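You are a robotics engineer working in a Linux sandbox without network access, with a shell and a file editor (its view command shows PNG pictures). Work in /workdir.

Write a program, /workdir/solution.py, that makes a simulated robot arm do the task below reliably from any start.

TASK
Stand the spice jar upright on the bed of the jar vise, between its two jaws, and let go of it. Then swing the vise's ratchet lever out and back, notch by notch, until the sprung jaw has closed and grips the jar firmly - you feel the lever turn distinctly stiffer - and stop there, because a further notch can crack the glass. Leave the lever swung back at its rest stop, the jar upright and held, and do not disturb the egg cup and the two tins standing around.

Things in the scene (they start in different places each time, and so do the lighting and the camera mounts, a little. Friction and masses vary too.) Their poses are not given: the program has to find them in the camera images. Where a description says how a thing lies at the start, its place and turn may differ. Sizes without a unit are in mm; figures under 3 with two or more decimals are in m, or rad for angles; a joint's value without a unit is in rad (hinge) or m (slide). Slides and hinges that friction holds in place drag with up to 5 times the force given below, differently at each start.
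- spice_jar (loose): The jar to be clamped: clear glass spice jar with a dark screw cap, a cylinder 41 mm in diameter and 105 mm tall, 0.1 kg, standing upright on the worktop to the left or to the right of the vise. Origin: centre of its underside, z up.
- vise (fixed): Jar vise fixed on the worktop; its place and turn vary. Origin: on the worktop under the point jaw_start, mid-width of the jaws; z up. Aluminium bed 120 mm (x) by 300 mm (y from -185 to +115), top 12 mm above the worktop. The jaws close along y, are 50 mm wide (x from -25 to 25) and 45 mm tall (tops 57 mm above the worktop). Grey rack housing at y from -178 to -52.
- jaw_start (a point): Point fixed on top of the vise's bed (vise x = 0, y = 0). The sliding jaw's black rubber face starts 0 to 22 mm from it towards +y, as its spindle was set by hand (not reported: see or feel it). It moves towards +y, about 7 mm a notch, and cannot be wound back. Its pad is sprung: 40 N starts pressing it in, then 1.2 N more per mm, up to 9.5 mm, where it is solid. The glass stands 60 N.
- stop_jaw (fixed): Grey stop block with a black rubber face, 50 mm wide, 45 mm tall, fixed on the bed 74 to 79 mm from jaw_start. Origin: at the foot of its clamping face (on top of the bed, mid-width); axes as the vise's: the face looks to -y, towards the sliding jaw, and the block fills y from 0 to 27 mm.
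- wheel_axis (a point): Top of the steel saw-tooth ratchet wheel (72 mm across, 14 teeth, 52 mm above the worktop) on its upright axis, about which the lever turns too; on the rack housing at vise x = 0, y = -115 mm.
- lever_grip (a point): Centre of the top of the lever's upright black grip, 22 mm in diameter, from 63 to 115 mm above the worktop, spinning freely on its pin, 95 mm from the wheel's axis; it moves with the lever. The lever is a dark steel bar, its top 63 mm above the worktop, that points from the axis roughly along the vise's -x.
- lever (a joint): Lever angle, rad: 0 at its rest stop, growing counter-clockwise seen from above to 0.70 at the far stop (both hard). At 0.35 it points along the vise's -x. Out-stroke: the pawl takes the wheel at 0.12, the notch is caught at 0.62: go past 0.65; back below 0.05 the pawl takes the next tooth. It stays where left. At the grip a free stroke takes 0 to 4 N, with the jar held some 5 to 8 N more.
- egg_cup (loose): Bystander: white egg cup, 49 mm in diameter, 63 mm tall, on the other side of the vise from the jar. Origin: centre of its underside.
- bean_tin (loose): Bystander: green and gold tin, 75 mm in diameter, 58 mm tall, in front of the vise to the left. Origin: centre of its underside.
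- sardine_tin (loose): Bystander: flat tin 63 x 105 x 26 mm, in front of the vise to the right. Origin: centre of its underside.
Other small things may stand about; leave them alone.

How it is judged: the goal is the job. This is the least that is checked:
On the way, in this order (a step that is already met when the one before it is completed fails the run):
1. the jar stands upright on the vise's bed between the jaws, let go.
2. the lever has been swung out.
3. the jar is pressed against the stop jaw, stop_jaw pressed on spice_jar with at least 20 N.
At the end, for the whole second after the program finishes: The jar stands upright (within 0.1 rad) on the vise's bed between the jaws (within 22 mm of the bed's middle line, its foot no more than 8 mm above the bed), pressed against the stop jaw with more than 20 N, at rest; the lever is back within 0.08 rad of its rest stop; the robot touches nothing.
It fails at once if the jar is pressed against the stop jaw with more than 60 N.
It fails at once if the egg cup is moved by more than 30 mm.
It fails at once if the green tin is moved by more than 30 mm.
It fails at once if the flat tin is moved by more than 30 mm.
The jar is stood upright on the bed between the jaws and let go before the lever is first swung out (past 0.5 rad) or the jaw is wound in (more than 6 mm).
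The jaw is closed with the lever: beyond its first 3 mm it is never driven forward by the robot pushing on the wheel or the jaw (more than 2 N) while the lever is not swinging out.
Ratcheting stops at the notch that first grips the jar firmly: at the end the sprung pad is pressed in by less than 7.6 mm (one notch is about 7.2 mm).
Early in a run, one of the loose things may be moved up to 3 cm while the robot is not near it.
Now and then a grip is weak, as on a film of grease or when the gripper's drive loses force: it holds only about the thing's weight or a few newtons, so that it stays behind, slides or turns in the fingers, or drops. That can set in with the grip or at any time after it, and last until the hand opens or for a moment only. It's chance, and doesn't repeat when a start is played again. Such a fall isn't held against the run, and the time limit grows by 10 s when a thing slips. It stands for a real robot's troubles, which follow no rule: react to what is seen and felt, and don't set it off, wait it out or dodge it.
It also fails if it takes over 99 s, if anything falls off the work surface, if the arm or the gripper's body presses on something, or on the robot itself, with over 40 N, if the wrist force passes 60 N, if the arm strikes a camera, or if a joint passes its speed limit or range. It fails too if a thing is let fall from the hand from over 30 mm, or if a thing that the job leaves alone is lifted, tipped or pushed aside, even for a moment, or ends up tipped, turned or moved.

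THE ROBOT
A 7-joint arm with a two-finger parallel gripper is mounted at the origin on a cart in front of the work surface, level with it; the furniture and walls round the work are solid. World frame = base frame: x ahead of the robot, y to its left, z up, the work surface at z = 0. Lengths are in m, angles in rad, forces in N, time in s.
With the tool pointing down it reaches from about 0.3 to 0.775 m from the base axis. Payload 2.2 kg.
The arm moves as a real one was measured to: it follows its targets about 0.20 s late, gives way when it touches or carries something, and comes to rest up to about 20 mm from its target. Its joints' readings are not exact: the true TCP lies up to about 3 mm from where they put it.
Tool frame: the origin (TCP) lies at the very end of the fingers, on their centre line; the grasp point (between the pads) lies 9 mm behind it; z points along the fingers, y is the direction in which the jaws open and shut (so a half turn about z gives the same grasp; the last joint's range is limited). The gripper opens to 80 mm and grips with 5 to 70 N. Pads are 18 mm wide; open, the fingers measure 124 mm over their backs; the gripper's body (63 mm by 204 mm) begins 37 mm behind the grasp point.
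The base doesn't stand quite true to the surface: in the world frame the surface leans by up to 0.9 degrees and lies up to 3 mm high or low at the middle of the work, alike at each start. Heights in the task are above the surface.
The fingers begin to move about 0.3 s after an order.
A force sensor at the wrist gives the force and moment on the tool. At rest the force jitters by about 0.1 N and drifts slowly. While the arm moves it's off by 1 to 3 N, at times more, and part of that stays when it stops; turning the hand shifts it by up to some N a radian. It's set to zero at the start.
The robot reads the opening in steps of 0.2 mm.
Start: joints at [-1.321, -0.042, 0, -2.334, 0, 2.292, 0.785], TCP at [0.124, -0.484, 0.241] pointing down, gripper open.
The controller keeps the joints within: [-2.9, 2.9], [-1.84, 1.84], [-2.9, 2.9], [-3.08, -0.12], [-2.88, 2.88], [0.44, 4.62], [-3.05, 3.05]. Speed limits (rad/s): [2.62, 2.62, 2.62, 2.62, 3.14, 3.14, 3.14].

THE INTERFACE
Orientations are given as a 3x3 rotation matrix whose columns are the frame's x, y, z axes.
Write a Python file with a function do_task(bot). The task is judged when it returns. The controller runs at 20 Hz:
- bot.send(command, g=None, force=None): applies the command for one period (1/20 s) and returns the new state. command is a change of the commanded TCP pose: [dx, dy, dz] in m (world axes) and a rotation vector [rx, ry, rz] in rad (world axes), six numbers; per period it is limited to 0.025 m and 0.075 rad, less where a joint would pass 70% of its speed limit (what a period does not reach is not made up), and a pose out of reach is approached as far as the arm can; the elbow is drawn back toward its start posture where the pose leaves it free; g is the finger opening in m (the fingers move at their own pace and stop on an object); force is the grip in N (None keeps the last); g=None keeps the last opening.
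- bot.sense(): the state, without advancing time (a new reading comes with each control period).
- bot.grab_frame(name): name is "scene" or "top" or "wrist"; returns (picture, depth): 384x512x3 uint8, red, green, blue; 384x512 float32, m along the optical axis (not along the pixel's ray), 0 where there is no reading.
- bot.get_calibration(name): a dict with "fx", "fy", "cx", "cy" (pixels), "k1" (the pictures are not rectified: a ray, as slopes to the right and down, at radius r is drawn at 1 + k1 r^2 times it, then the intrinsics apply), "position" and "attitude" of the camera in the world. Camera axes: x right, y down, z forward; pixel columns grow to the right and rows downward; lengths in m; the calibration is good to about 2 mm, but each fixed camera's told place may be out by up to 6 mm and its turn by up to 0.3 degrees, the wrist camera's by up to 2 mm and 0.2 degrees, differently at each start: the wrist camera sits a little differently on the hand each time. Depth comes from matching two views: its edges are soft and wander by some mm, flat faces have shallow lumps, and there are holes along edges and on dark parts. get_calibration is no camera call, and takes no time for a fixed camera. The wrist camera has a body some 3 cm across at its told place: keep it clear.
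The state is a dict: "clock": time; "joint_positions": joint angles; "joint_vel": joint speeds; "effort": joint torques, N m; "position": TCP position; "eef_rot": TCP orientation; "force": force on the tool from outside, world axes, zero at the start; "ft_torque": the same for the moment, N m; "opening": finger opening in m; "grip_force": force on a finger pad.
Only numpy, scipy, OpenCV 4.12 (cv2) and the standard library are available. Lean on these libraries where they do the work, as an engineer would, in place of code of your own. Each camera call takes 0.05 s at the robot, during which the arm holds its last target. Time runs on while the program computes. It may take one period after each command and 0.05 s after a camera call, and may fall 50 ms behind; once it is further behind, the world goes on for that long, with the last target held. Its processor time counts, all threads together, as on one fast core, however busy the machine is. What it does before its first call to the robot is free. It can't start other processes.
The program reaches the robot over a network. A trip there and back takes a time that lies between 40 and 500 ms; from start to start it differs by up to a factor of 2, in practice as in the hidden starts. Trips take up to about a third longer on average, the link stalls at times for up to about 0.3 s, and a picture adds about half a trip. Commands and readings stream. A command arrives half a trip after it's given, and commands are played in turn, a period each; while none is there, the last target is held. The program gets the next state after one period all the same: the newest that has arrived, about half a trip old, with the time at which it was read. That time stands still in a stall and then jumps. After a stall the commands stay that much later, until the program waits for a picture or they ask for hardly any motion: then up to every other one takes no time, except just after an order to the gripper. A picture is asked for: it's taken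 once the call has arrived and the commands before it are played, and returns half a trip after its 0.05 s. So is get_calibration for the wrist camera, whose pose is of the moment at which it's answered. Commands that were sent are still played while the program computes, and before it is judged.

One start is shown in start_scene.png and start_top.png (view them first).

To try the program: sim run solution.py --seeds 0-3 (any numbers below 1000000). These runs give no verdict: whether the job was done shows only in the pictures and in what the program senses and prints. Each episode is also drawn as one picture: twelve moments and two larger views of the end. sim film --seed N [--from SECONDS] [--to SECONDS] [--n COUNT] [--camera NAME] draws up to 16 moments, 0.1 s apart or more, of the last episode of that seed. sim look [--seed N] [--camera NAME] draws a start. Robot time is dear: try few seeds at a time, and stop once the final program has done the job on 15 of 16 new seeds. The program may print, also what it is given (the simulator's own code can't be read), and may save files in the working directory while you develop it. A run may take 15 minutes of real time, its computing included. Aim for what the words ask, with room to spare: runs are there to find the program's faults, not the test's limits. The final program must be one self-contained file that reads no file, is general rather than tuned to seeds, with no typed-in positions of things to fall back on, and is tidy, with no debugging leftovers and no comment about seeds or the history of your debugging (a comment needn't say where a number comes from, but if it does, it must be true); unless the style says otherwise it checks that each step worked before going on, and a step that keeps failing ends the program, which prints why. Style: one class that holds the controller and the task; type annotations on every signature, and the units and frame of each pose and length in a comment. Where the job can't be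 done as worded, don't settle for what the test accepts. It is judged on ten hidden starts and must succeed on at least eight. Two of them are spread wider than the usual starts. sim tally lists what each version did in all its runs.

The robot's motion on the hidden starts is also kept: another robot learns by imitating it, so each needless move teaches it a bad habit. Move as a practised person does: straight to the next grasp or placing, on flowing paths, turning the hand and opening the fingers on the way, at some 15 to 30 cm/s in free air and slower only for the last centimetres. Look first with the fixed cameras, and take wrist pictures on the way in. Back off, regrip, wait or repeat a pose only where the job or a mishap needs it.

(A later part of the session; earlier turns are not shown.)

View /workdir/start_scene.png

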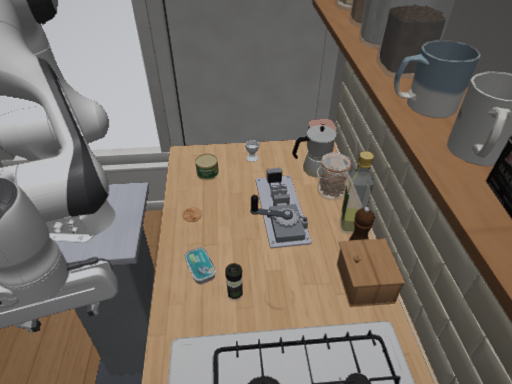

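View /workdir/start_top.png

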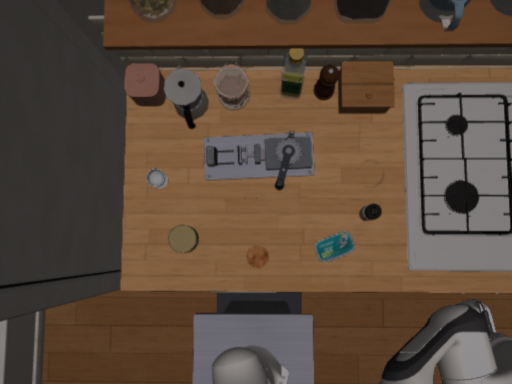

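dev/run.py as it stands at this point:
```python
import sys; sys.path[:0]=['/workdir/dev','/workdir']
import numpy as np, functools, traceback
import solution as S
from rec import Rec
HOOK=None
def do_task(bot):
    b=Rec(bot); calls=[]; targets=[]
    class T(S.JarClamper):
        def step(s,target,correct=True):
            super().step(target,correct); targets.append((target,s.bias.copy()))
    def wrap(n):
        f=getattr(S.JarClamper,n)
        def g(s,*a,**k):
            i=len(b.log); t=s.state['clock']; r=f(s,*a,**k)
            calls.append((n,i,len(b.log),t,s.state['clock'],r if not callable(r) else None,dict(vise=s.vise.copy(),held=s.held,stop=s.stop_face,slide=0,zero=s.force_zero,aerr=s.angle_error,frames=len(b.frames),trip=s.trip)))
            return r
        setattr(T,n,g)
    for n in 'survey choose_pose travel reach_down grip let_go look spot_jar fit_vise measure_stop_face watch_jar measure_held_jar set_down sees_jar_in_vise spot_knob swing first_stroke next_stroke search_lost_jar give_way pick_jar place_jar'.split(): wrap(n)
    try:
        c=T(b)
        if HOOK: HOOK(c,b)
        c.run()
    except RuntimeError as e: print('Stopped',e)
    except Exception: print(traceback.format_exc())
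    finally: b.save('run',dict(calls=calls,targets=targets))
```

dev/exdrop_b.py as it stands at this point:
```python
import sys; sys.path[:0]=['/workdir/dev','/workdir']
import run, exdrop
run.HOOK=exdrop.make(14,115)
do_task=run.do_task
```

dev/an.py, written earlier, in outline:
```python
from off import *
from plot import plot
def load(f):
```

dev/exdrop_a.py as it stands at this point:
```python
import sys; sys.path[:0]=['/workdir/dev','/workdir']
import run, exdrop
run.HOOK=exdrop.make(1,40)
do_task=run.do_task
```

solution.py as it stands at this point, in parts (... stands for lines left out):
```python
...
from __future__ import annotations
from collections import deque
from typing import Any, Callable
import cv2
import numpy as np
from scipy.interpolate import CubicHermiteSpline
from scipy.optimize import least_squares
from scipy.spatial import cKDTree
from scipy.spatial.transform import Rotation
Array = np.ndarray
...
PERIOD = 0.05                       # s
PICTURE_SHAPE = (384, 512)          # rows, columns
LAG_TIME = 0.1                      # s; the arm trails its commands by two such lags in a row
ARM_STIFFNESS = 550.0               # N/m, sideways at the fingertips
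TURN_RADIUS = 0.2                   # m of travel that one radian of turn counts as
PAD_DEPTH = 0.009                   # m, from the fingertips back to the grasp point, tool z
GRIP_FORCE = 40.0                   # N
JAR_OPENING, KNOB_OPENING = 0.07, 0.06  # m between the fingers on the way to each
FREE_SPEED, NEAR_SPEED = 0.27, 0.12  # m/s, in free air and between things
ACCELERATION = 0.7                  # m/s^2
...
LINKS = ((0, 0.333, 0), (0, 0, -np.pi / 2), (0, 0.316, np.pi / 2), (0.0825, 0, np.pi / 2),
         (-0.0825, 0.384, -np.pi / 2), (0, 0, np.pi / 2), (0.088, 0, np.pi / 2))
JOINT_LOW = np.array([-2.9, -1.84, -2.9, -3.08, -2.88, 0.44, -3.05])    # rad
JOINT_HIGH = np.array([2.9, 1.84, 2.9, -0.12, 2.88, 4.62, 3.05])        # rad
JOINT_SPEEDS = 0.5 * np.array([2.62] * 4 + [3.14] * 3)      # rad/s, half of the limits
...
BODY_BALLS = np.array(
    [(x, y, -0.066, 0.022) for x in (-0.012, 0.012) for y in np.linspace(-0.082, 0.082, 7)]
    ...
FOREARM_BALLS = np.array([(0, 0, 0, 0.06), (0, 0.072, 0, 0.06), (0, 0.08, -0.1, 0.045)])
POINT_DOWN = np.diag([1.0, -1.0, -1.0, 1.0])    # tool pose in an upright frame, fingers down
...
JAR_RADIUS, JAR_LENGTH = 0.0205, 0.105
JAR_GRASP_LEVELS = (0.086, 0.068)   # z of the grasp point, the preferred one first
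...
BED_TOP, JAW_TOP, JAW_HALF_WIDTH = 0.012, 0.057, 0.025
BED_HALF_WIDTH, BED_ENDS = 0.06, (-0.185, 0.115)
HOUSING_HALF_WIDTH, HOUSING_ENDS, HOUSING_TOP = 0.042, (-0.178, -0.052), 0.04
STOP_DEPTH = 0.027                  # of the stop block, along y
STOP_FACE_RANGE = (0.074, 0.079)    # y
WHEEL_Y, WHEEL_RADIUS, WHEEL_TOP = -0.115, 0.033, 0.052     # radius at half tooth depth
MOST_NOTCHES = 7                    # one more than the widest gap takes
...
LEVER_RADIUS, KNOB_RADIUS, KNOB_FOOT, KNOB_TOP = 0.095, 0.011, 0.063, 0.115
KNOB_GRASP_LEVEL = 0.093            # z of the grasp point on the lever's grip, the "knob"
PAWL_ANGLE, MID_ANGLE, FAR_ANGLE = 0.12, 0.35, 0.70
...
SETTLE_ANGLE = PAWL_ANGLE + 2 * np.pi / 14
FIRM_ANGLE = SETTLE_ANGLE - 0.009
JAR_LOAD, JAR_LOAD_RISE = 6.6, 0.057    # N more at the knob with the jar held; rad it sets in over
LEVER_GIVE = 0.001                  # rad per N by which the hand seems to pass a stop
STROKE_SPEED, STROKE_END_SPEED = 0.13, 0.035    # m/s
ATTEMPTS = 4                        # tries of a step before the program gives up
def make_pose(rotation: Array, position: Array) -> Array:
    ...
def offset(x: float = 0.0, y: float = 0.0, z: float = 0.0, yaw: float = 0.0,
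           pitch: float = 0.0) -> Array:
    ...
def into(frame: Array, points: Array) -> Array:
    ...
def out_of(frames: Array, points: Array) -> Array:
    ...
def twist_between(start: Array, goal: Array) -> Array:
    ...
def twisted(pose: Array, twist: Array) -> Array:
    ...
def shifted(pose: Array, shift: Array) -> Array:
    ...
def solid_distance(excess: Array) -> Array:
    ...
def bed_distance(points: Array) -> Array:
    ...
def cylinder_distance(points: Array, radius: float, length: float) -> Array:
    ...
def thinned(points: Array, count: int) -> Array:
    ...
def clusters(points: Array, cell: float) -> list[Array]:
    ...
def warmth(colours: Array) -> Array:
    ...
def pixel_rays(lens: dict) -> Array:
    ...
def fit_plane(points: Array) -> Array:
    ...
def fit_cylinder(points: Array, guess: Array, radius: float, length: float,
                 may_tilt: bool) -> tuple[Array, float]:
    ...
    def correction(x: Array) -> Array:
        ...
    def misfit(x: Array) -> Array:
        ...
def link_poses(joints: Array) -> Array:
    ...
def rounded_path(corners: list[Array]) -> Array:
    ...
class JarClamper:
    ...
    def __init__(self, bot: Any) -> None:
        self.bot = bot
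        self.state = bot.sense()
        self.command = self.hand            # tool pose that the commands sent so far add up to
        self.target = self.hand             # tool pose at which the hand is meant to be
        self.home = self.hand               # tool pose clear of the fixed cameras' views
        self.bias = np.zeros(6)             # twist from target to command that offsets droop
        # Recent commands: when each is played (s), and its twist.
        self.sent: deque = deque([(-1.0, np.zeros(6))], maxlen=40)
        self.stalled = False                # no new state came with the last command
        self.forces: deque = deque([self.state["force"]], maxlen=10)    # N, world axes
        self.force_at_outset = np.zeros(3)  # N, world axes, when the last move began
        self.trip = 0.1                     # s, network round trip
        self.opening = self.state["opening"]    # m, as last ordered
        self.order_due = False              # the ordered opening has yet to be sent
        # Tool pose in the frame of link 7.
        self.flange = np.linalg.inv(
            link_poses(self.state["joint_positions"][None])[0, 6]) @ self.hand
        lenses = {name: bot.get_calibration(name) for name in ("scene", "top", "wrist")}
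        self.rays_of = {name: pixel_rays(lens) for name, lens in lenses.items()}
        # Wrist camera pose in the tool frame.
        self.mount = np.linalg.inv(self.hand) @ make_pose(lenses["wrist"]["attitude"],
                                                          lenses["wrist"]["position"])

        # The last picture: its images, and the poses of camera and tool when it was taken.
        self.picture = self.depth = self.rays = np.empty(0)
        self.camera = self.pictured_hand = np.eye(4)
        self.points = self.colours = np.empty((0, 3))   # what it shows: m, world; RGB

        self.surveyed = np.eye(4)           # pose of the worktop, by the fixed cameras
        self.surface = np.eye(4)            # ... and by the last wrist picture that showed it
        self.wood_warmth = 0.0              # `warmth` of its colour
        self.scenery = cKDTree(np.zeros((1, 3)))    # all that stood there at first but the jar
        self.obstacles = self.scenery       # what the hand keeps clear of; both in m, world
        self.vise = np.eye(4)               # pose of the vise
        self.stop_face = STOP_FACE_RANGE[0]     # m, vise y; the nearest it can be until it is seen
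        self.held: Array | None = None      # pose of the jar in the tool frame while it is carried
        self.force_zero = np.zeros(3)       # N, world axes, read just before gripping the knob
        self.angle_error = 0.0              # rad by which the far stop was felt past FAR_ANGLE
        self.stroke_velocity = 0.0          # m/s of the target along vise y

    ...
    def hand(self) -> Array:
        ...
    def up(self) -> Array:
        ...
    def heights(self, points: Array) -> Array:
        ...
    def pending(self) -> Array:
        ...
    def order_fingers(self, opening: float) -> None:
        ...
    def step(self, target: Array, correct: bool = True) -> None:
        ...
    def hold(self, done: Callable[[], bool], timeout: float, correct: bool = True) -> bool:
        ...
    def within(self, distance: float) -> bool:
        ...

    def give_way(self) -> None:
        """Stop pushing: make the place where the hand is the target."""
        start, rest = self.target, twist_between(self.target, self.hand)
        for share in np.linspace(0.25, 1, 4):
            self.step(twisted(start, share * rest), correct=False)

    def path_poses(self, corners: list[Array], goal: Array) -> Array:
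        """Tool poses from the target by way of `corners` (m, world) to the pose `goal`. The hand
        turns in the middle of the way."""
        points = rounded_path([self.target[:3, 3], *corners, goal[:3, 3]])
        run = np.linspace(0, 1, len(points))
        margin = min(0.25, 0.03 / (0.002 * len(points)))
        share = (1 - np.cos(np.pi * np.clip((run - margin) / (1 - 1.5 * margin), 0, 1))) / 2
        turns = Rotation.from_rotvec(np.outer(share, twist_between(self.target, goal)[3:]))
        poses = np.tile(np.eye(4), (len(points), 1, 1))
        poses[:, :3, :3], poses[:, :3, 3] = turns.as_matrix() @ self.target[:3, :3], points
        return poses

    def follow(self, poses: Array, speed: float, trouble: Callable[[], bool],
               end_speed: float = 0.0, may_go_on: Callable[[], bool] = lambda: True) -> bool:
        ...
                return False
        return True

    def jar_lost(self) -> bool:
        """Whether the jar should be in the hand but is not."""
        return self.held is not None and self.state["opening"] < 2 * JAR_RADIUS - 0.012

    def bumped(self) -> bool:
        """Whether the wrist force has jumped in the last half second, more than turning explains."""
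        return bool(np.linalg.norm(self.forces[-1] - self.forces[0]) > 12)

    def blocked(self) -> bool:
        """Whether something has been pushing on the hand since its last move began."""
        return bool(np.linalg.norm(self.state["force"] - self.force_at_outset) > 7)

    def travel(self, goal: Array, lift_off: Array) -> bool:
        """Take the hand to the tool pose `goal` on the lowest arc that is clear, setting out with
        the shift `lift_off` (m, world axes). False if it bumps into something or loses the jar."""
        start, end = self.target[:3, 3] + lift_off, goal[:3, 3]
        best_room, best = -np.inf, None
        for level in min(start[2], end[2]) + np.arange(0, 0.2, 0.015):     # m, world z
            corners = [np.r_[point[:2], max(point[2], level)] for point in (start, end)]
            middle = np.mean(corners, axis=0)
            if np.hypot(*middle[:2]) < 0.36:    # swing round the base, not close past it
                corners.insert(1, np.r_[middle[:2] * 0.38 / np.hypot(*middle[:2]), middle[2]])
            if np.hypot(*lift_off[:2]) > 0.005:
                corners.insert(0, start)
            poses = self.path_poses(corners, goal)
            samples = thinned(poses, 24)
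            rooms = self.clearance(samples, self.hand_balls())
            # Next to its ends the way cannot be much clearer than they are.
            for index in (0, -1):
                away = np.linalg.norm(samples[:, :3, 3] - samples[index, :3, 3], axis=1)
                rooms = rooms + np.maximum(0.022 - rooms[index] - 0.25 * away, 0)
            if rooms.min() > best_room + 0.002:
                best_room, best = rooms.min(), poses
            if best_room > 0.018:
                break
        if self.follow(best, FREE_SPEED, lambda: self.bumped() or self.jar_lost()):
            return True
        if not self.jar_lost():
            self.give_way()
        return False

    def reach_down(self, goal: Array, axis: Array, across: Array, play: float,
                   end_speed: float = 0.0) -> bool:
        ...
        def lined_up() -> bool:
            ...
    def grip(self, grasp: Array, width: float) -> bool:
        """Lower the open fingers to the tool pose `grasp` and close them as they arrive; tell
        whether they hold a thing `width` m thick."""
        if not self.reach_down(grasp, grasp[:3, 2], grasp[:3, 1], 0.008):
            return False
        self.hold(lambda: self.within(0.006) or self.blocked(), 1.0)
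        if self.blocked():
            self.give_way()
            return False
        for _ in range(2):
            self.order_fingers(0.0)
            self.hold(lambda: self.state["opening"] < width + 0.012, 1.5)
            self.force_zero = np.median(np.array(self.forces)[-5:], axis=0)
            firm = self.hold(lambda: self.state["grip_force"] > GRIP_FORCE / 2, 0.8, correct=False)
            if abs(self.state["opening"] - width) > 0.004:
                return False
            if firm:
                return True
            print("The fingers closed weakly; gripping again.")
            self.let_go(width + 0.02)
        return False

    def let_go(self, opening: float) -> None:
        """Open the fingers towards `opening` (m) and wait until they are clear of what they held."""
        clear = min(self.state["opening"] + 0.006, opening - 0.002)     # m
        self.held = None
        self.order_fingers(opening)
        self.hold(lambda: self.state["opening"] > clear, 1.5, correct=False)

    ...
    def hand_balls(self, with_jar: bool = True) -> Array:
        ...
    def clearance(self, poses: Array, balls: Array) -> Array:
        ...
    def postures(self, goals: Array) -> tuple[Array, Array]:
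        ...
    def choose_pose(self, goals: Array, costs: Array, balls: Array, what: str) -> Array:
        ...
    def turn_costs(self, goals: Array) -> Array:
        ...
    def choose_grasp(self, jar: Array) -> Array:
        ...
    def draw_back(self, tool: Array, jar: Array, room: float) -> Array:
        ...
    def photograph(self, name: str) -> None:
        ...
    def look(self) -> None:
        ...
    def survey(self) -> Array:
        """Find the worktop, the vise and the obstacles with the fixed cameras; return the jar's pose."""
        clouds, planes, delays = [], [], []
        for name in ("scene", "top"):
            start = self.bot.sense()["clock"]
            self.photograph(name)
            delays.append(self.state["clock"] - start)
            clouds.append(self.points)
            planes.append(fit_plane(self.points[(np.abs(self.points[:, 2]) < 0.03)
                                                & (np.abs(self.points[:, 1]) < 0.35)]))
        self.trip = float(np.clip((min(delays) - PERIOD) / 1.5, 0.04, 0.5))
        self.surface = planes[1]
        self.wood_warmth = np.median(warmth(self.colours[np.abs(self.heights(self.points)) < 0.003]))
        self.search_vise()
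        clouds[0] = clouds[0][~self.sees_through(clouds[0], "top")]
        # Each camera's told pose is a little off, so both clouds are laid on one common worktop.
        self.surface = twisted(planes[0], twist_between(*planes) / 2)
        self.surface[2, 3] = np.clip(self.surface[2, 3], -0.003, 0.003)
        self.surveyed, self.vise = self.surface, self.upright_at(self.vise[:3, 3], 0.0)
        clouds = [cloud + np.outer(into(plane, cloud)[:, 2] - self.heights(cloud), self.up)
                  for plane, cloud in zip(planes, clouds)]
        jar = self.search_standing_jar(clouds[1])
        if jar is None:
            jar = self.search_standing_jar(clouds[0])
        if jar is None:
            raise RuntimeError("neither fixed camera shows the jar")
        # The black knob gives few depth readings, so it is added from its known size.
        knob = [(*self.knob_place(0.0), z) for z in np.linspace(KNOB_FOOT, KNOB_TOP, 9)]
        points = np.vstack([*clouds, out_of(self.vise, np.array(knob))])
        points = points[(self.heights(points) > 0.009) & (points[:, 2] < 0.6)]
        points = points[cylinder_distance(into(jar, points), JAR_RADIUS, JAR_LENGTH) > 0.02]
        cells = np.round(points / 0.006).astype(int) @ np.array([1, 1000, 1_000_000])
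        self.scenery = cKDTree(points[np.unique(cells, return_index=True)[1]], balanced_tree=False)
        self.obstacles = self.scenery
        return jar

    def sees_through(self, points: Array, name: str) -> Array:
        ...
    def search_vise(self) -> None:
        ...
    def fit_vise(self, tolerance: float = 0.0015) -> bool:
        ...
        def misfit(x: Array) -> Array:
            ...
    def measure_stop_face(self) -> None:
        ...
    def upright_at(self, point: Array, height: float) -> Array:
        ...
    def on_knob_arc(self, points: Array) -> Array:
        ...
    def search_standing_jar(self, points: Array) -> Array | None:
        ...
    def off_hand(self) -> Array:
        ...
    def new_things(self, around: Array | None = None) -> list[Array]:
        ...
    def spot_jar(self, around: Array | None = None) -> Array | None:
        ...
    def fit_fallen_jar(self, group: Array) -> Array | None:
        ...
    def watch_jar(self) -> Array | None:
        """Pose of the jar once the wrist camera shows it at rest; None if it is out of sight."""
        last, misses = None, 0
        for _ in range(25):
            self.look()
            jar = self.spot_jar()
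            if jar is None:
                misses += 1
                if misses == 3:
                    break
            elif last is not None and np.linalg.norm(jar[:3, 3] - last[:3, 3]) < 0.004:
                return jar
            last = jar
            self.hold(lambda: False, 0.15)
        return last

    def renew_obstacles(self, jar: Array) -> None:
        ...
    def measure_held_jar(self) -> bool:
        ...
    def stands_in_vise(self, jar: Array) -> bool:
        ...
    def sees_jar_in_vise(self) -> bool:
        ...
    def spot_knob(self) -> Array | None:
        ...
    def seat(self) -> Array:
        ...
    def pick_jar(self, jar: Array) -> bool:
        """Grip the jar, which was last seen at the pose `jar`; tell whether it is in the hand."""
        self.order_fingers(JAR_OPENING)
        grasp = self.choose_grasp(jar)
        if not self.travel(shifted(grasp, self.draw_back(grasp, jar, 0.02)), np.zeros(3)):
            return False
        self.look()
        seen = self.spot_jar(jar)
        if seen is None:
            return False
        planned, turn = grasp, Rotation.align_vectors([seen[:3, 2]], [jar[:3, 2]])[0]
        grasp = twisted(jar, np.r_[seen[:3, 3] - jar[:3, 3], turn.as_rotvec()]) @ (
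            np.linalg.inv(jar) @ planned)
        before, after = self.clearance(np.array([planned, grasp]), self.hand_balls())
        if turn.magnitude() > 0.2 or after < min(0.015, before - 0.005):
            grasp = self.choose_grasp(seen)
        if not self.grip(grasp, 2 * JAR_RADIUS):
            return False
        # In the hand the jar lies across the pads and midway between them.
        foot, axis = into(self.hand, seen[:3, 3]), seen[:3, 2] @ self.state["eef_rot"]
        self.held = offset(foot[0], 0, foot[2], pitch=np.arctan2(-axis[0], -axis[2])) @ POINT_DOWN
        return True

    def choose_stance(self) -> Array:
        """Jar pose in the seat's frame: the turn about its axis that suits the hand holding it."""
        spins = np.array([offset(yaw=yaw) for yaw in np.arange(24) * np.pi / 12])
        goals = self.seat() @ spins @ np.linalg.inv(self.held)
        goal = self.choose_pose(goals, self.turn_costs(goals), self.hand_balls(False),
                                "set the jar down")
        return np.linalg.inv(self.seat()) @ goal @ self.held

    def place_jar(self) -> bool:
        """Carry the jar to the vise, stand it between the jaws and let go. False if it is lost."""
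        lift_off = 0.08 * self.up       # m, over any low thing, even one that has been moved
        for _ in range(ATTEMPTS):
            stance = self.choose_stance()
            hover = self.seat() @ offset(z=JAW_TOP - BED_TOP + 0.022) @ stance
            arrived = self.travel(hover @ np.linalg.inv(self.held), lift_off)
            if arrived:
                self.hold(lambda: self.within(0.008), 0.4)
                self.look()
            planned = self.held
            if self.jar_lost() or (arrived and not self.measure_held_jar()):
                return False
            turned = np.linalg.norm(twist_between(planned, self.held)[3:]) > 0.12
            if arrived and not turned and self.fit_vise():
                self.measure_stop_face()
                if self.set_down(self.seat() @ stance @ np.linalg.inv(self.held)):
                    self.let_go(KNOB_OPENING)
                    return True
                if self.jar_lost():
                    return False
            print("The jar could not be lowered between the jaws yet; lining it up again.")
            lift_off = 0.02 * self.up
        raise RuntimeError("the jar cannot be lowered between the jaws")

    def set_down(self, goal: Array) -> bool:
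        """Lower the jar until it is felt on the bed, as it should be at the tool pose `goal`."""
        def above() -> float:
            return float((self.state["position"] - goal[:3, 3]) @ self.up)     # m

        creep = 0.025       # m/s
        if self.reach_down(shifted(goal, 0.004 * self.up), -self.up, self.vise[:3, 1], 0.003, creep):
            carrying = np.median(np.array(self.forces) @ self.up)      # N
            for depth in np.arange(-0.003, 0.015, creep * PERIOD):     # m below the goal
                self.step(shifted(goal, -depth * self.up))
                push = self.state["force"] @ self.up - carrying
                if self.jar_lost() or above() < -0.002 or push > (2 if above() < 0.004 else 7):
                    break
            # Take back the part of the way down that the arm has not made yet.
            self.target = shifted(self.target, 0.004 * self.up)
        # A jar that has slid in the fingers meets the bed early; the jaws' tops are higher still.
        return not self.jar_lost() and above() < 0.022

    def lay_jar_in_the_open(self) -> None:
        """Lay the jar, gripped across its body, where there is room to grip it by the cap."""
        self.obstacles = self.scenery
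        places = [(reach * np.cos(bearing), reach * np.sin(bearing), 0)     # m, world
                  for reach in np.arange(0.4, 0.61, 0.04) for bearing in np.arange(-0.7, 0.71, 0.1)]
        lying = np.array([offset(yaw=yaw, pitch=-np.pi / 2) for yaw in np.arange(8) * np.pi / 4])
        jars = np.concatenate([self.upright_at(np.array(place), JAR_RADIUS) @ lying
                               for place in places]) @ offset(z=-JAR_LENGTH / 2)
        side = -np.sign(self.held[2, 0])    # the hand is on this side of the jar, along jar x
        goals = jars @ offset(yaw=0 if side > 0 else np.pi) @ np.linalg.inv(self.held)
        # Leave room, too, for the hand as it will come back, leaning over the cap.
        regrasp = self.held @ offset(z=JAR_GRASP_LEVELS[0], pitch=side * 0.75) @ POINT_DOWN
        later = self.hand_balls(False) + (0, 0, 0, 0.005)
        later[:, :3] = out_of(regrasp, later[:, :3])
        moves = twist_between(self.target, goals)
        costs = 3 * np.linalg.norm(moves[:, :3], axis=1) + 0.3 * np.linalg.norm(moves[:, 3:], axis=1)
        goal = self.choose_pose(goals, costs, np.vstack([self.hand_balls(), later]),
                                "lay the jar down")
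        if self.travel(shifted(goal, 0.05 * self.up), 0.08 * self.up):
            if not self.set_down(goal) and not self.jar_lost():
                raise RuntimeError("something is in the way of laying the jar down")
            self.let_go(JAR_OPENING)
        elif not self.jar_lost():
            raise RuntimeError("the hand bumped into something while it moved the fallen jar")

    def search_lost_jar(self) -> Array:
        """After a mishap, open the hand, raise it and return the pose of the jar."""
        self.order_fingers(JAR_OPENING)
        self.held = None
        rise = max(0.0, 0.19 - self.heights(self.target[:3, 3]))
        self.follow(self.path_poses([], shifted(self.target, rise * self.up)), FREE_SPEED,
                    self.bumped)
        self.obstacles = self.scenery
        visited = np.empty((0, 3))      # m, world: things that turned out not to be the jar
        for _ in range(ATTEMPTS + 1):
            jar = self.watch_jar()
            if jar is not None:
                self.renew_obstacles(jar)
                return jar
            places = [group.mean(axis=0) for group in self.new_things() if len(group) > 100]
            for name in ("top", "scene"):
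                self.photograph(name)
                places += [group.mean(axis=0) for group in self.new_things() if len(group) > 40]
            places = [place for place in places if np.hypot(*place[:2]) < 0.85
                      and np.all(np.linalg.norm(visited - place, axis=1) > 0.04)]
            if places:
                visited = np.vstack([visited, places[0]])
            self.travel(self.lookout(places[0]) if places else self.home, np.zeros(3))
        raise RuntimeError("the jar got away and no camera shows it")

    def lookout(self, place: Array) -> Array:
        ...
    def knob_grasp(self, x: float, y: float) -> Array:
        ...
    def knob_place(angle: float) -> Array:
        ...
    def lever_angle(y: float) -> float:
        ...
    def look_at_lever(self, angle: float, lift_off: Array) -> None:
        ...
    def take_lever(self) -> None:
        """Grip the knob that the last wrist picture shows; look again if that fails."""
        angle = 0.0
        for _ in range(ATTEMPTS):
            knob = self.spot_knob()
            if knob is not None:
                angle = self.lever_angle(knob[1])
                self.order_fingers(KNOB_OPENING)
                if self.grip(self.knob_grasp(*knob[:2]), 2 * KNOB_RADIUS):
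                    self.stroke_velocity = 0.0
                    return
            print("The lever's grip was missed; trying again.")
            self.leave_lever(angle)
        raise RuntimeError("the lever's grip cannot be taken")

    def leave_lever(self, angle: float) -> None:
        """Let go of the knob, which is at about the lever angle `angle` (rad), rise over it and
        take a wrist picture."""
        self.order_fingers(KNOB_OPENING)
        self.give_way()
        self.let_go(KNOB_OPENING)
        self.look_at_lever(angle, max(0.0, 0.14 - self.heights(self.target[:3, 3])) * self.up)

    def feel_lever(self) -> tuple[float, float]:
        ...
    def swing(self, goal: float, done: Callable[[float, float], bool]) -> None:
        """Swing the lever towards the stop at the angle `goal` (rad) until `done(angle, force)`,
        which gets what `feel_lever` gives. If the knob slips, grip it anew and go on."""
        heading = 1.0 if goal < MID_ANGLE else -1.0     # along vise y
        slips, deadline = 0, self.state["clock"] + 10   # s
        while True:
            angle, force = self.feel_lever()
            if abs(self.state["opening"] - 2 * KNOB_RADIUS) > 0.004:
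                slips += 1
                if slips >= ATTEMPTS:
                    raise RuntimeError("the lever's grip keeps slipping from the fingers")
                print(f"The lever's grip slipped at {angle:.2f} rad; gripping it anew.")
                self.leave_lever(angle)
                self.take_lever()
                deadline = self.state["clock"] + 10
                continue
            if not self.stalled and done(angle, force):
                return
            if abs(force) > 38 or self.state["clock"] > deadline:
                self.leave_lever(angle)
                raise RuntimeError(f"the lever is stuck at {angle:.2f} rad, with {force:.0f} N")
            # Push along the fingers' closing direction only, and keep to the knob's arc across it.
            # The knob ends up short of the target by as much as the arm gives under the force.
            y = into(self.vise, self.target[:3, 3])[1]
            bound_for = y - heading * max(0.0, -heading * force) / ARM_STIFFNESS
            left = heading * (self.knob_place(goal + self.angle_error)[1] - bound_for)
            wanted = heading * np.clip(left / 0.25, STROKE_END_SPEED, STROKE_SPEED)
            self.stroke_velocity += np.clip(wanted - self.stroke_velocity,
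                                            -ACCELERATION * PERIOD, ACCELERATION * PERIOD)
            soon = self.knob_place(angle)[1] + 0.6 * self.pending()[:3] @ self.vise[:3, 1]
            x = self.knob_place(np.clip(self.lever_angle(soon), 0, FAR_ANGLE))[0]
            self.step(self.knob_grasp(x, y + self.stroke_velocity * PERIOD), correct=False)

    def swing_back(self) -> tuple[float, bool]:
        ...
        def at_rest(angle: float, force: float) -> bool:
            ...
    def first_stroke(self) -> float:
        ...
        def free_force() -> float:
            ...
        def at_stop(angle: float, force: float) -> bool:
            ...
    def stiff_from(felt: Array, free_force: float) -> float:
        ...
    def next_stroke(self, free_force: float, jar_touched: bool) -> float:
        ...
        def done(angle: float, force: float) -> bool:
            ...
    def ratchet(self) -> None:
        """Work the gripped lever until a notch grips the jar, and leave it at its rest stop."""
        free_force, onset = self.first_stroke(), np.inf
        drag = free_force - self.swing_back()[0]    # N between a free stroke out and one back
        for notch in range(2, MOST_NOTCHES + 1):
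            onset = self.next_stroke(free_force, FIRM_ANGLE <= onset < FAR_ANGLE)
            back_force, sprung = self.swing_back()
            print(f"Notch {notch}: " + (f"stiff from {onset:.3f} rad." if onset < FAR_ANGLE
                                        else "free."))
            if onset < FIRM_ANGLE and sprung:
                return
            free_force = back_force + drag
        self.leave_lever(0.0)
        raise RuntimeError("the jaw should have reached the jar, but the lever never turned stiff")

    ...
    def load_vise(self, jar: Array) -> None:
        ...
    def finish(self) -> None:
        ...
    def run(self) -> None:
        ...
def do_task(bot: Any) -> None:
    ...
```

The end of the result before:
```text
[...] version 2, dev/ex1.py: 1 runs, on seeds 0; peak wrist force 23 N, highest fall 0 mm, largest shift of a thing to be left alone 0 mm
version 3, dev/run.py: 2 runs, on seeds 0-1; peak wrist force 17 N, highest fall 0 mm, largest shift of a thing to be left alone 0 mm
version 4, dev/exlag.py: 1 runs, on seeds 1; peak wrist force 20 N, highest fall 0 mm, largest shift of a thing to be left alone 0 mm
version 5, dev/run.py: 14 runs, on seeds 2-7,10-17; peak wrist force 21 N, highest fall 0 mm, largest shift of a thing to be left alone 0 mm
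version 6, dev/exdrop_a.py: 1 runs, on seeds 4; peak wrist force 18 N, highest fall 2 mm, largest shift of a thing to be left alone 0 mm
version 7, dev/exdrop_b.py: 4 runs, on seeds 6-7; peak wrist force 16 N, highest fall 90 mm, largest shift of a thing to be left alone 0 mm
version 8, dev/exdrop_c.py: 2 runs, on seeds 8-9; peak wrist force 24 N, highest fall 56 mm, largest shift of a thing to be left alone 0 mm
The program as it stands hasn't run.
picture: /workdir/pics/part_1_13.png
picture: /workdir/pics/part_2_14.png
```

```bash
cd /workdir; python3 - <<'E'
s=open('solution.py').read()
def rep(x,y):
    global s
    assert s.count(x)==1,(s.count(x),x)
    s=s.replace(x,y)
def between(a,b,new):
    global s
    i=s.index(a); j=s.index(b,i); s=s[:i]+new+s[j:]
between("        for _ in range(2):\n            self.order_fingers(0.0)","    def let_go",'''        return self.close_on(width) or (self.has(width) and self.regrip(width))

    def close_on(self, width: float) -> bool:
        """Close the fingers; tell whether they firmly hold a thing `width` m thick."""
        self.order_fingers(0.0)
        self.hold(lambda: self.state["opening"] < width + 0.012, 1.5)
        firm = self.hold(lambda: self.state["grip_force"] > GRIP_FORCE / 2, 1.2, correct=False)
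        return firm and self.has(width)

    def regrip(self, width: float) -> bool:
        """Open the fingers a little and `close_on` the thing, `width` m thick, that they are at."""
        print(f"At {self.state['clock']:.1f} s the grip is weak; gripping anew.")
        self.let_go(min(max(width, self.state["opening"]) + 0.014, 0.08))
        return self.close_on(width)

''')
rep('''    def bumped(self)''','''    def has(self, width: float) -> bool:
        """Whether the fingers are `width` (m) apart, as they are on a thing that thick."""
        return abs(self.state["opening"] - width) < 0.004

    def grip_is_weak(self) -> bool:
        """Whether the pads press far less than they were ordered to."""
        return self.state["grip_force"] < GRIP_FORCE / 4

    def bumped(self)''')
rep('''lift_off: Array) -> bool:
        """Take the hand to the tool pose `goal` on the lowest arc that is clear, setting out with
        the shift `lift_off` (m, world axes). False if it bumps into something or loses the jar."""''','''lift_off: Array,
               call_off: Callable[[], bool] = lambda: False) -> bool:
        """Take the hand to the tool pose `goal` on the lowest arc that is clear, setting out with
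        the shift `lift_off` (m, world axes). False if it bumps into something, loses the jar or
        is stopped by `call_off()`."""''')
rep("lambda: self.bumped() or self.jar_lost()):","lambda: self.bumped() or self.jar_lost() or call_off()):")
between("        lift_off = 0.08 * self.up       # m, over","            if arrived:\n",'''        origin, planned = self.target, self.held    # tool pose at the pick; jar in the tool frame

        def weak_at_origin() -> bool:
            moved = np.linalg.norm(self.target[:2, 3] - origin[:2, 3])      # m
            return self.grip_is_weak() and bool(moved < 0.02)

        for _ in range(ATTEMPTS):
            stance = self.choose_stance()
            hover = self.seat() @ offset(z=JAW_TOP - BED_TOP + 0.022) @ stance
            # Lift it over any low thing, even one that has been moved since it was seen.
            lift = max(0.02, 0.08 - self.heights((self.target @ self.held)[:3, 3]))     # m
            arrived = self.travel(hover @ np.linalg.inv(self.held), lift * self.up, weak_at_origin)
            if not arrived and weak_at_origin():
                if not (self.put_back(origin) and self.regrip(2 * JAR_RADIUS)):
                    return False
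                self.held = planned
                continue
''')
rep('''    def set_down(self''','''    def put_back(self, origin: Array) -> bool:
        """Lower a weakly held jar to where it was picked, at the tool pose `origin`. False if it
        has slid out of the fingers."""
        if self.hold(lambda: not self.has(2 * JAR_RADIUS), 0.2):
            return False
        if not self.set_down(origin) and not self.jar_lost():
            raise RuntimeError("something is in the way of putting the jar back")
        return not self.jar_lost()

    def set_down(self''')
rep("rise = max(0.0, 0.19 - self.heights(self.target[:3, 3]))","rise = max(0.0, BED_TOP + JAR_LENGTH + 0.02 - self.heights(self.target[:3, 3]))     # m")
rep('''        self.order_fingers(JAR_OPENING)
        self.held = None
        rise''','''        self.let_go(JAR_OPENING)
        rise''')
rep("            elif last is not None and np.linalg.norm(jar[:3, 3] - last[:3, 3]) < 0.004:","            elif jar[:3, 2] @ self.up > 0.99 or (\n                    last is not None and np.linalg.norm(jar[:3, 3] - last[:3, 3]) < 0.004):")
between('''            if abs(self.state["opening"] - 2 * KNOB_RADIUS) > 0.004:''',"                deadline = self.state",'''            if self.grip_is_weak() or not self.has(2 * KNOB_RADIUS):
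                slips += 1
                if slips >= ATTEMPTS:
                    raise RuntimeError("the lever's grip keeps slipping from the fingers")
                self.retake_lever(angle)
''')
rep('''    def leave_lever(self''','''    def retake_lever(self, angle: float) -> None:
        """Grip the knob anew after a slip at about the lever angle `angle` (rad): on the spot if it
        is still between the pads."""
        self.give_way()
        self.stroke_velocity = 0.0
        if self.state["opening"] < 2 * KNOB_RADIUS - 0.002 or not self.regrip(2 * KNOB_RADIUS):
            print(f"The lever's grip slid out of the fingers at {angle:.2f} rad; taking it again.")
            self.leave_lever(angle)
            self.take_lever()

    def leave_lever(self''')
rep('''                if self.grip(self.knob_grasp(*knob[:2]), 2 * KNOB_RADIUS):
                    self.stroke_velocity = 0.0
''','''                if self.grip(self.knob_grasp(*knob[:2]), 2 * KNOB_RADIUS):
''')
rep('''        self.order_fingers(KNOB_OPENING)
        self.give_way()
''','''        self.order_fingers(KNOB_OPENING)
        self.give_way()
        self.stroke_velocity = 0.0
''')
rep("        free_force, onset = self.first_stroke(), np.inf\n","        self.force_zero = self.force_at_outset\n        free_force, onset = self.first_stroke(), np.inf\n")
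rep("read just before gripping the knob","read on the way down to the knob")
open('solution.py','w').write(s)
E
grep -n "def place_jar" -A42 solution.py
cat > dev/exweak.py <<'E'
import sys; sys.path[:0]=['/workdir/dev','/workdir']
import run
def make(after, lever_at):
    """Emulates a weak drive: 5 N (the least) is ordered until the hand opens; the reading is what the robot gives."""
    def hook(c,b):
        send=b.send; st=dict(n=0,k=0,weak=False)
        def s(cmd,g=None,force=None):
            if c.held is not None:
                st['n']+=1
                if st['n']==after: st['weak']=True
            if c.stroke_velocity!=0:
                st['k']+=1
                if st['k'] in lever_at: st['weak']=True
            if st['weak'] and g is not None and g>0.03: st['weak']=False
            return send(cmd,g,5.0 if st['weak'] else force)
        b.send=s
    return hook
run.HOOK=make(3,(14,75,128))
do_task=run.do_task
E
sim run dev/exweak.py --seeds 12; sim run dev/exdrop_a.py --seeds 5;  sim run dev/exdrop_b.py --seeds 7
```

```text
948:    def place_jar(self) -> bool:
949-        """Carry the jar to the vise, stand it between the jaws and let go. False if it is lost."""
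950-        origin, planned = self.target, self.held    # tool pose at the pick; jar in the tool frame
951-
952-        def weak_at_origin() -> bool:
953-            moved = np.linalg.norm(self.target[:2, 3] - origin[:2, 3])      # m
954-            return self.grip_is_weak() and bool(moved < 0.02)
955-
956-        for _ in range(ATTEMPTS):
957-            stance = self.choose_stance()
958-            hover = self.seat() @ offset(z=JAW_TOP - BED_TOP + 0.022) @ stance
959-            # Lift it over any low thing, even one that has been moved since it was seen.
960-            lift = max(0.02, 0.08 - self.heights((self.target @ self.held)[:3, 3]))     # m
961-            arrived = self.travel(hover @ np.linalg.inv(self.held), lift * self.up, weak_at_origin)
962-            if not arrived and weak_at_origin():
963-                if not (self.put_back(origin) and self.regrip(2 * JAR_RADIUS)):
964-                    return False
965-                self.held = planned
966-                continue
967-            if arrived:
968-                self.hold(lambda: self.within(0.008), 0.4)
969-                self.look()
970-            planned = self.held
971-            if self.jar_lost() or (arrived and not self.measure_held_jar()):
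972-                return False
973-            turned = np.linalg.norm(twist_between(planned, self.held)[3:]) > 0.12
974-            if arrived and not turned and self.fit_vise():
975-                self.measure_stop_face()
976-                if self.set_down(self.seat() @ stance @ np.linalg.inv(self.held)):
977-                    self.let_go(KNOB_OPENING)
978-                    return True
979-                if self.jar_lost():
980-                    return False
981-            print("The jar could not be lowered between the jaws yet; lining it up again.")
982-            lift_off = 0.02 * self.up
983-        raise RuntimeError("the jar cannot be lowered between the jaws")
984-
985-    def put_back(self, origin: Array) -> bool:
986-        """Lower a weakly held jar to where it was picked, at the tool pose `origin`. False if it
987-        has slid out of the fingers."""
988-        if self.hold(lambda: not self.has(2 * JAR_RADIUS), 0.2):
989-            return False
990-        if not self.set_down(origin) and not self.jar_lost():
seed 12: ran (31.68 s, 0.27 s of it while the program computed)
  peaks (forces smoothed over 0.04 s; joint_speed as a share of its limit): {'wrist_N': 18.23, 'joint_speed': 0.22}
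  printed:
    At 6.0 s the grip is weak; gripping anew.
    At 15.5 s the grip is weak; gripping anew.
    At 19.7 s the grip is weak; gripping anew.
    At 23.5 s the grip is weak; gripping anew.
    Notch 2: free.
    Notch 3: stiff from 0.256 rad.
    The jar is clamped; the lever rests at 0.015 rad.
    saved /workdir/data/run_216134230.pkl
seed 12 drawn, picture: /workdir/pics/film_30_12.png
1 run
seed 5: ran (10.63 s, 0.38 s of it while the program computed)
  peaks (forces smoothed over 0.04 s; joint_speed as a share of its limit): {'wrist_N': 19.42, 'joint_speed': 0.24}
  printed:
    At 7.2 s the jar is not in the vise; looking for it.
    Stopped there is no room for the hand to grip the jar
    saved /workdir/data/run_216154895.pkl
seed 5 drawn, picture: /workdir/pics/film_31_5.png
1 run
seed 7: ran (53.1 s, 0.47 s of it while the program computed)
  peaks (forces smoothed over 0.04 s; joint_speed as a share of its limit): {'wrist_N': 18.48, 'joint_speed': 0.69}
  printed:
    At 7.1 s the jar is not in the vise; looking for it.
    The fallen jar cannot be righted where it lies; moving it into the open.
    At 17.0 s the jar is not in the vise; looking for it.
    Notch 2: free.
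    At 41.7 s the grip is weak; gripping anew.
    Notch 3: free.
    Notch 4: stiff from 0.552 rad.
    The jar is clamped; the lever rests at 0.006 rad.
    saved /workdir/data/run_216241326.pkl
seed 7 drawn, picture: /workdir/pics/film_32_7.png
1 run
```

```bash
cd /workdir; python3 dev/an.py data/run_216154895.pkl 2>/dev/null | sed -n 8,40p | cut -c1-120; python3 - <<E
import sys; sys.path.insert(0,'/workdir/dev')
from an import *
o,g=load('data/run_216154895.pkl'); t=g('clock'); m=(t>6.1)&(t<8.4); print(np.c_[t,g('opening')*1e3,g('grip_force'),g('position')*1e3,g('force')][m].round(1))
E
sim film --seed 5 --from 6.2 --to 8.4 --n 12 --camera wrist; python3 dev/an.py data/run_216134230.pkl >/dev/null; ls -t pics | head -1
```

View /workdir/data/p.png

```text
  4.71   5.66 reach_down       True [ -4.5   6.  -18.1]
  4.71   4.71 spot_jar         [524.826 296.737   1.307  -0.062   0.003  -0.003] 
  6.56   7.16 travel           False [ -4.4  -2.2 -18.1]
  6.56   7.16 place_jar        False 
  6.56   6.56 choose_pose      [535.226 -22.719  93.415  -1.11    0.295   3.137] 
  6.96   7.16 give_way         None 
  7.16   9.22 search_lost_jar  [473.758 303.81   22.593   0.274  -1.556   3.055] 
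  7.16   8.01 let_go           None 
  8.41   9.22 watch_jar        [473.758 303.81   22.593   0.274  -1.556   3.055] 
  8.41   8.58 look             None 
  8.58   8.58 spot_jar         [470.637 295.451  22.778  -2.974  -1.487   0.026] 
  8.73   8.90 look             None 
  8.90   8.90 spot_jar         [474.816 301.457  22.401   0.245  -1.557   3.084] 
  9.05   9.22 look             None 
  9.22   9.22 spot_jar         [473.758 303.81   22.593   0.274  -1.556   3.055] 
[[  6.1  70.1   0.  523.2 296.1  82.4   0.8  -1.7   0.3]
 [  6.2  70.1   0.  523.2 296.3  82.4   0.8  -1.8   0.8]
 [  6.2  69.7   0.  523.3 296.6  82.3   0.5  -1.9   0.5]
 [  6.3  66.6   0.  523.3 297.   82.3   0.7  -1.8   0.4]
 [  6.3  62.2   0.  523.3 297.3  82.1   0.7  -1.8   0.4]
 [  6.4  57.5   0.  523.2 297.6  81.9   0.6  -1.7   0.9]
 [  6.4  51.9   0.  523.  298.   81.6   0.6  -1.3   0.6]
 [  6.5  47.7   0.  522.9 298.2  81.3   0.9  -1.2   0.5]
 [  6.5  42.8   0.2 523.  298.5  81.    1.4  -1.6   0.8]
 [  6.6  40.2  40.  523.  298.7  80.9  -0.1  -3.2   5.8]
 [  6.6  40.2  40.  523.  298.8  80.8   0.1  -2.6   4.6]
 [  6.7  40.2  40.  523.  298.8  80.8   0.4  -2.7   5. ]
 [  6.7  40.2  40.  523.  298.8  80.8   0.1  -2.9   5.8]
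 [  6.8  40.2  40.  523.1 298.9  80.8  -0.3  -3.2   5.4]
 [  6.8  40.2  40.  523.2 299.   80.9  -0.1  -2.7   4.6]
 [  6.9  40.2  40.  523.3 299.1  80.9   0.1  -2.4   2.6]
 [  6.9  40.2  40.  523.5 299.2  81.    0.7  -2.1  -0.5]
 [  7.   40.6   7.  523.8 299.3  81.3   0.5  -1.7  -1.5]
 [  7.   43.5   0.  524.6 299.8  82.8   0.2  -1.8  -0.8]
 [  7.1  47.3   0.  525.8 300.4  86.3   0.2  -1.7  -0.4]
 [  7.1  49.3   0.  527.1 301.1  93.2  -0.5  -2.5  -0.7]
 [  7.2  49.3   0.  528.2 301.6  99.4  -0.2  -1.9   1.4]
 [  7.2  46.6   0.1 529.4 301.8 105.5  -0.2  -1.6   2.7]
 [  7.3  42.2   0.1 530.3 302.1 108.2   0.7  -2.4   3.1]
 [  7.3  37.7  14.2 529.6 301.8 106.8  -5.7  -5.7  24.5]
 [  7.4  32.9  11.8 530.4 302.6 107.1  -0.4  -2.7  19.2]
 [  7.4  27.8  11.4 530.9 303.2 107.7  -1.3  -3.6  20.2]
 [  7.5  22.2  14.  531.1 303.6 108.3  -1.   -3.2  19.8]
 [  7.5  18.   18.3 531.5 303.9 108.8  -0.3  -2.5  19.6]
 [  7.6  15.1   8.  532.3 304.2 109.4   0.8  -2.4  17.7]
 [  7.6  18.2   8.1 532.9 304.1 109.4   0.8  -2.7  17. ]
 [  7.7  22.6   7.7 533.3 303.8 109.3   1.   -2.5  16.1]
 [  7.7  27.3   7.1 533.7 303.5 109.2   1.   -2.7  15. ]
 [  7.8  32.2   6.8 534.  303.1 109.    1.6  -2.2  14.4]
 [  7.8  37.1   6.7 534.2 302.8 108.7   1.7  -1.9  14.2]
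 [  7.9  42.2   6.5 534.5 302.6 108.3   2.1  -2.2  13.4]
 [  7.9  47.1   6.4 534.8 302.4 107.8   2.4  -2.3  13.5]
 [  8.   52.1   6.2 535.1 302.3 107.3   2.3  -1.6  12.8]
 [  8.   57.1   6.  535.3 302.3 106.7   3.2  -1.4  12.7]
 [  8.1  63.    5.8 535.4 302.2 106.    3.4  -1.6  12.2]
 [  8.1  66.8   5.9 535.5 302.2 105.4   3.6  -1.2  12.2]
 [  8.2  69.    6.  535.8 302.2 104.9   3.6  -1.1  12.5]
 [  8.2  69.7   5.9 536.  302.2 104.7   3.5  -1.4  12.5]
 [  8.3  69.9   6.3 536.  302.2 104.6   3.8  -0.9  13.2]
 [  8.3  70.1   2.3 535.8 302.1 104.2   2.8  -1.3   7.1]
 [  8.4  70.1   0.4 533.8 301.7 101.2   2.4  -1.5   2.8]]
picture: /workdir/pics/part_3_5.png
part_3_5.png
```

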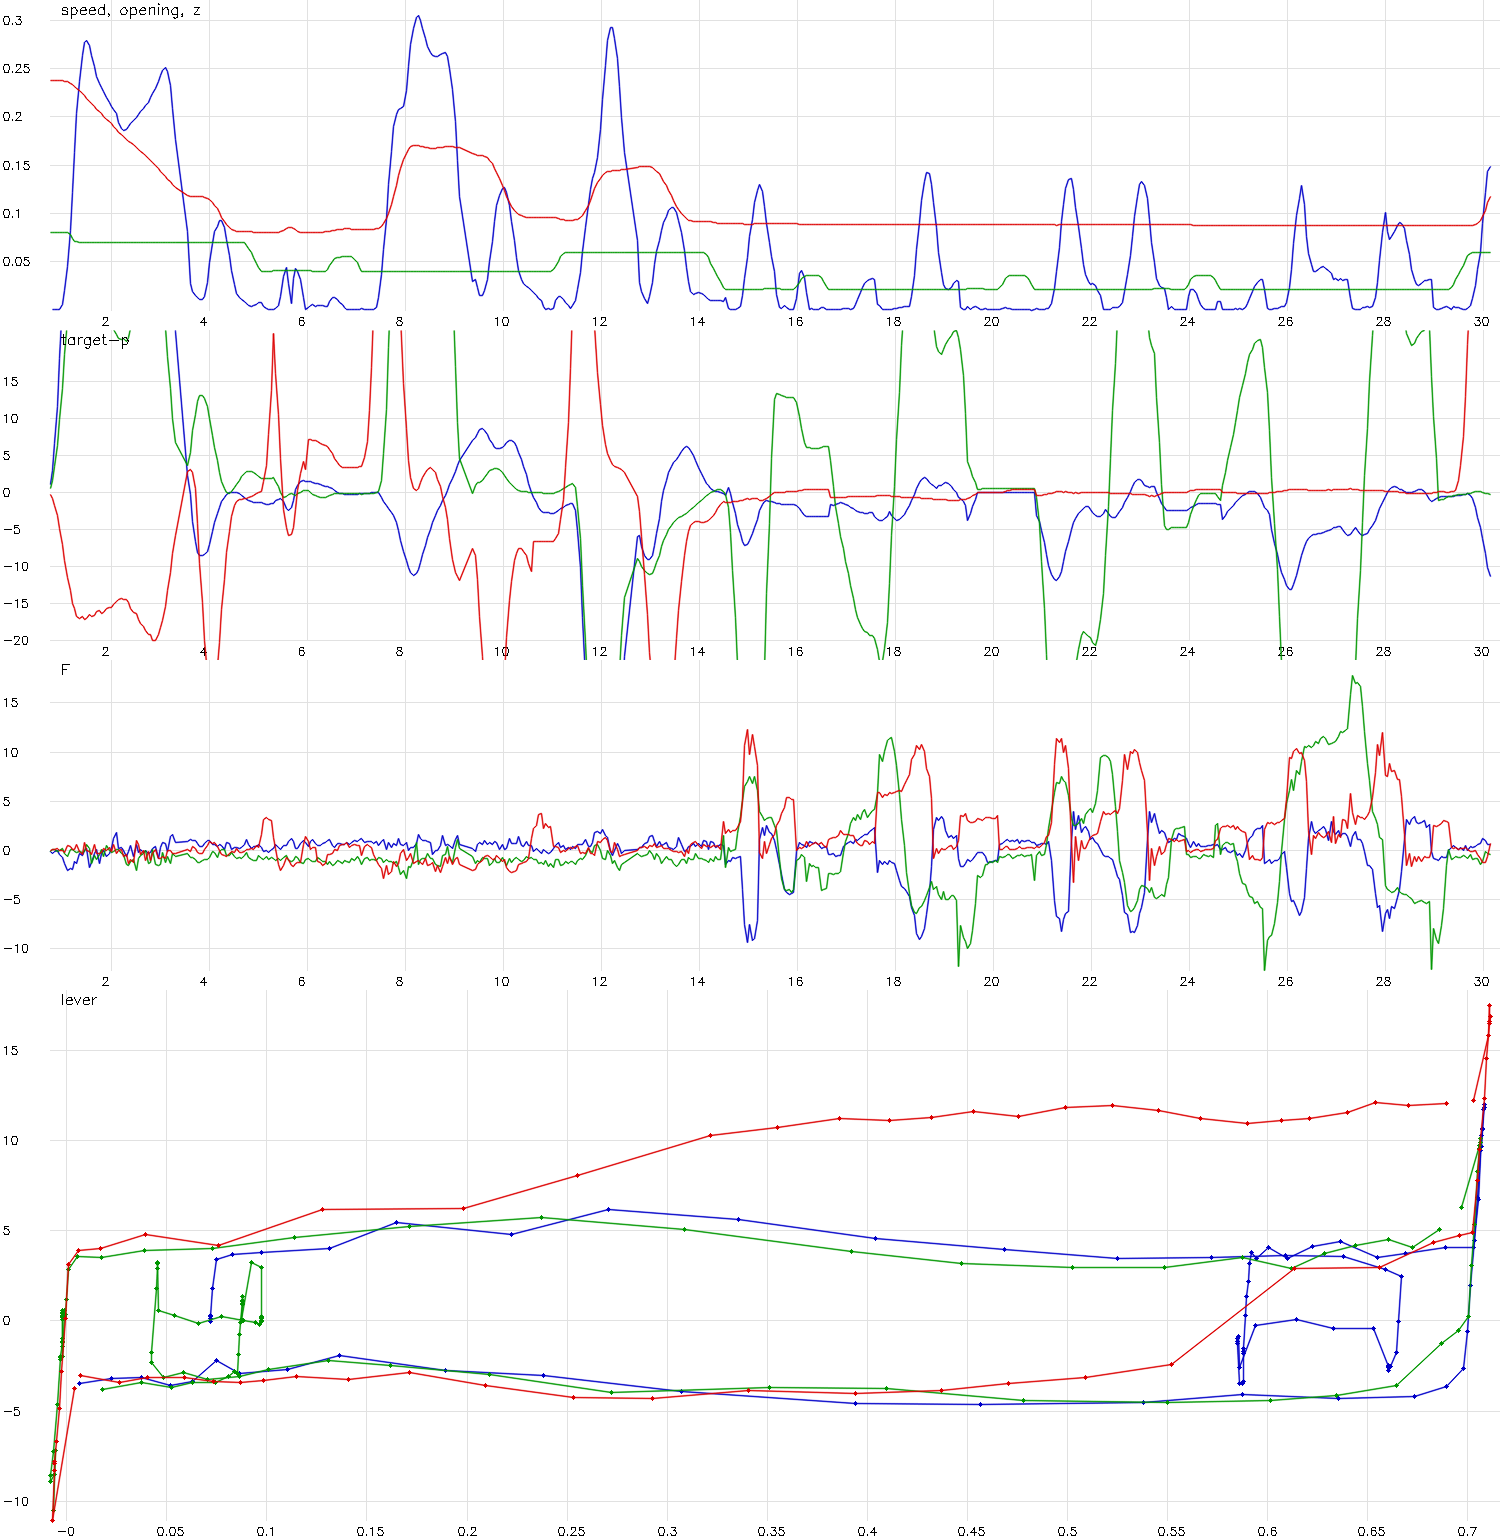

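```bash
cd /workdir; python3 - <<'E'
s=open('solution.py').read()
def rep(x,y):
    global s
    assert s.count(x)==1,(s.count(x),x)
    s=s.replace(x,y)
def between(a,b,new):
    global s
    i=s.index(a); j=s.index(b,i); s=s[:i]+new+s[j:]
rep("            lift_off = 0.02 * self.up\n","")
between("        start, rest = self.target, twist_between","    def path_poses",'''        for steps_left in range(5, 0, -1):
            rest = twist_between(self.target, self.hand)
            self.step(twisted(self.target, rest / steps_left), correct=False)

''')
rep('''        if not self.jar_lost():
            self.give_way()
        return False
''','''        if self.bumped():
            self.give_way()
        return False
''')
rep('''        if self.hold(lambda: not self.has(2 * JAR_RADIUS), 0.2):
            return False
''','''        # The hand is still rising, and may yet slide off a jar that has stayed behind.
        if self.hold(lambda: not self.has(2 * JAR_RADIUS), 0.45):
            return False
''')
rep('''        """Lower a weakly held jar to where it was picked, at the tool pose `origin`. False if it
        has slid out of the fingers."""''','''        """Lower a weakly held jar to where it was picked, at the tool pose `origin`. False if it
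        has slid out of the fingers."""''')
rep("        self.let_go(JAR_OPENING)\n        rise =","        self.held = None\n        self.order_fingers(JAR_OPENING)\n        rise =")
rep('''        self.obstacles = self.scenery
        visited''','''        self.hold(lambda: self.state["opening"] > JAR_OPENING / 2, 1.0)
        self.obstacles = self.scenery
        visited''')
open('solution.py','w').write(s)
E
cat > dev/exweak2.py <<'E'
import sys; sys.path[:0]=['/workdir/dev','/workdir']
import run, exweak
run.HOOK=exweak.make(8,(70,))
do_task=run.do_task
E
cat > dev/exstay.py <<'E'
import sys; sys.path[:0]=['/workdir/dev','/workdir']
import run
def hook(c,b):
    """Jar stays behind: the fingers ease off as the lift starts, and snap shut once they are over it."""
    send=b.send; st=dict(n=0)
    def s(cmd,g=None,force=None):
        if c.held is not None and st['n']<20:
            st['n']+=1
            if st['n']==1: g=0.043
            if st['n']==9: g=0.0; st['n']=99
        return send(cmd,g,force)
    b.send=s
run.HOOK=hook
do_task=run.do_task
E
sim run dev/exdrop_a.py --seeds 5; sim run dev/exstay.py --seeds 13; sim run dev/exweak2.py --seeds 17
```

```text
seed 5: ran (30.46 s, 0.56 s of it while the program computed)
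  peaks (forces smoothed over 0.04 s; joint_speed as a share of its limit): {'wrist_N': 14.79, 'joint_speed': 0.34}
  printed:
    At 6.8 s the jar is not in the vise; looking for it.
    At 19.9 s the grip is weak; gripping anew.
    Notch 2: free.
    Notch 3: stiff from 0.500 rad.
    The jar is clamped; the lever rests at 0.018 rad.
    saved /workdir/data/run_216334297.pkl
seed 5 drawn, picture: /workdir/pics/film_33_5.png
1 run
seed 13: ran (36.26 s, 0.57 s of it while the program computed)
  peaks (forces smoothed over 0.04 s; joint_speed as a share of its limit): {'wrist_N': 20.44, 'joint_speed': 0.54}
  printed:
    At 6.7 s the jar is not in the vise; looking for it.
    At 9.8 s the jar is not in the vise; looking for it.
    Notch 2: free.
    Notch 3: stiff from 0.314 rad.
    The jar is clamped; the lever rests at 0.022 rad.
    saved /workdir/data/run_216399340.pkl
seed 13 drawn, picture: /workdir/pics/film_34_13.png
1 run
seed 17: ran (38.83 s, 0.48 s of it while the program computed)
  peaks (forces smoothed over 0.04 s; joint_speed as a share of its limit): {'wrist_N': 18.6, 'joint_speed': 0.23}
  printed:
    At 7.6 s the grip is weak; gripping anew.
    At 20.7 s the grip is weak; gripping anew.
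    Notch 2: free.
    Notch 3: stiff from 0.688 rad.
    Notch 4: free.
    Notch 5: stiff from 0.580 rad.
    Notch 6: stiff from 0.140 rad.
    The jar is clamped; the lever rests at 0.011 rad.
    saved /workdir/data/run_216464738.pkl
seed 17 drawn, picture: /workdir/pics/film_35_17.png
1 run
```

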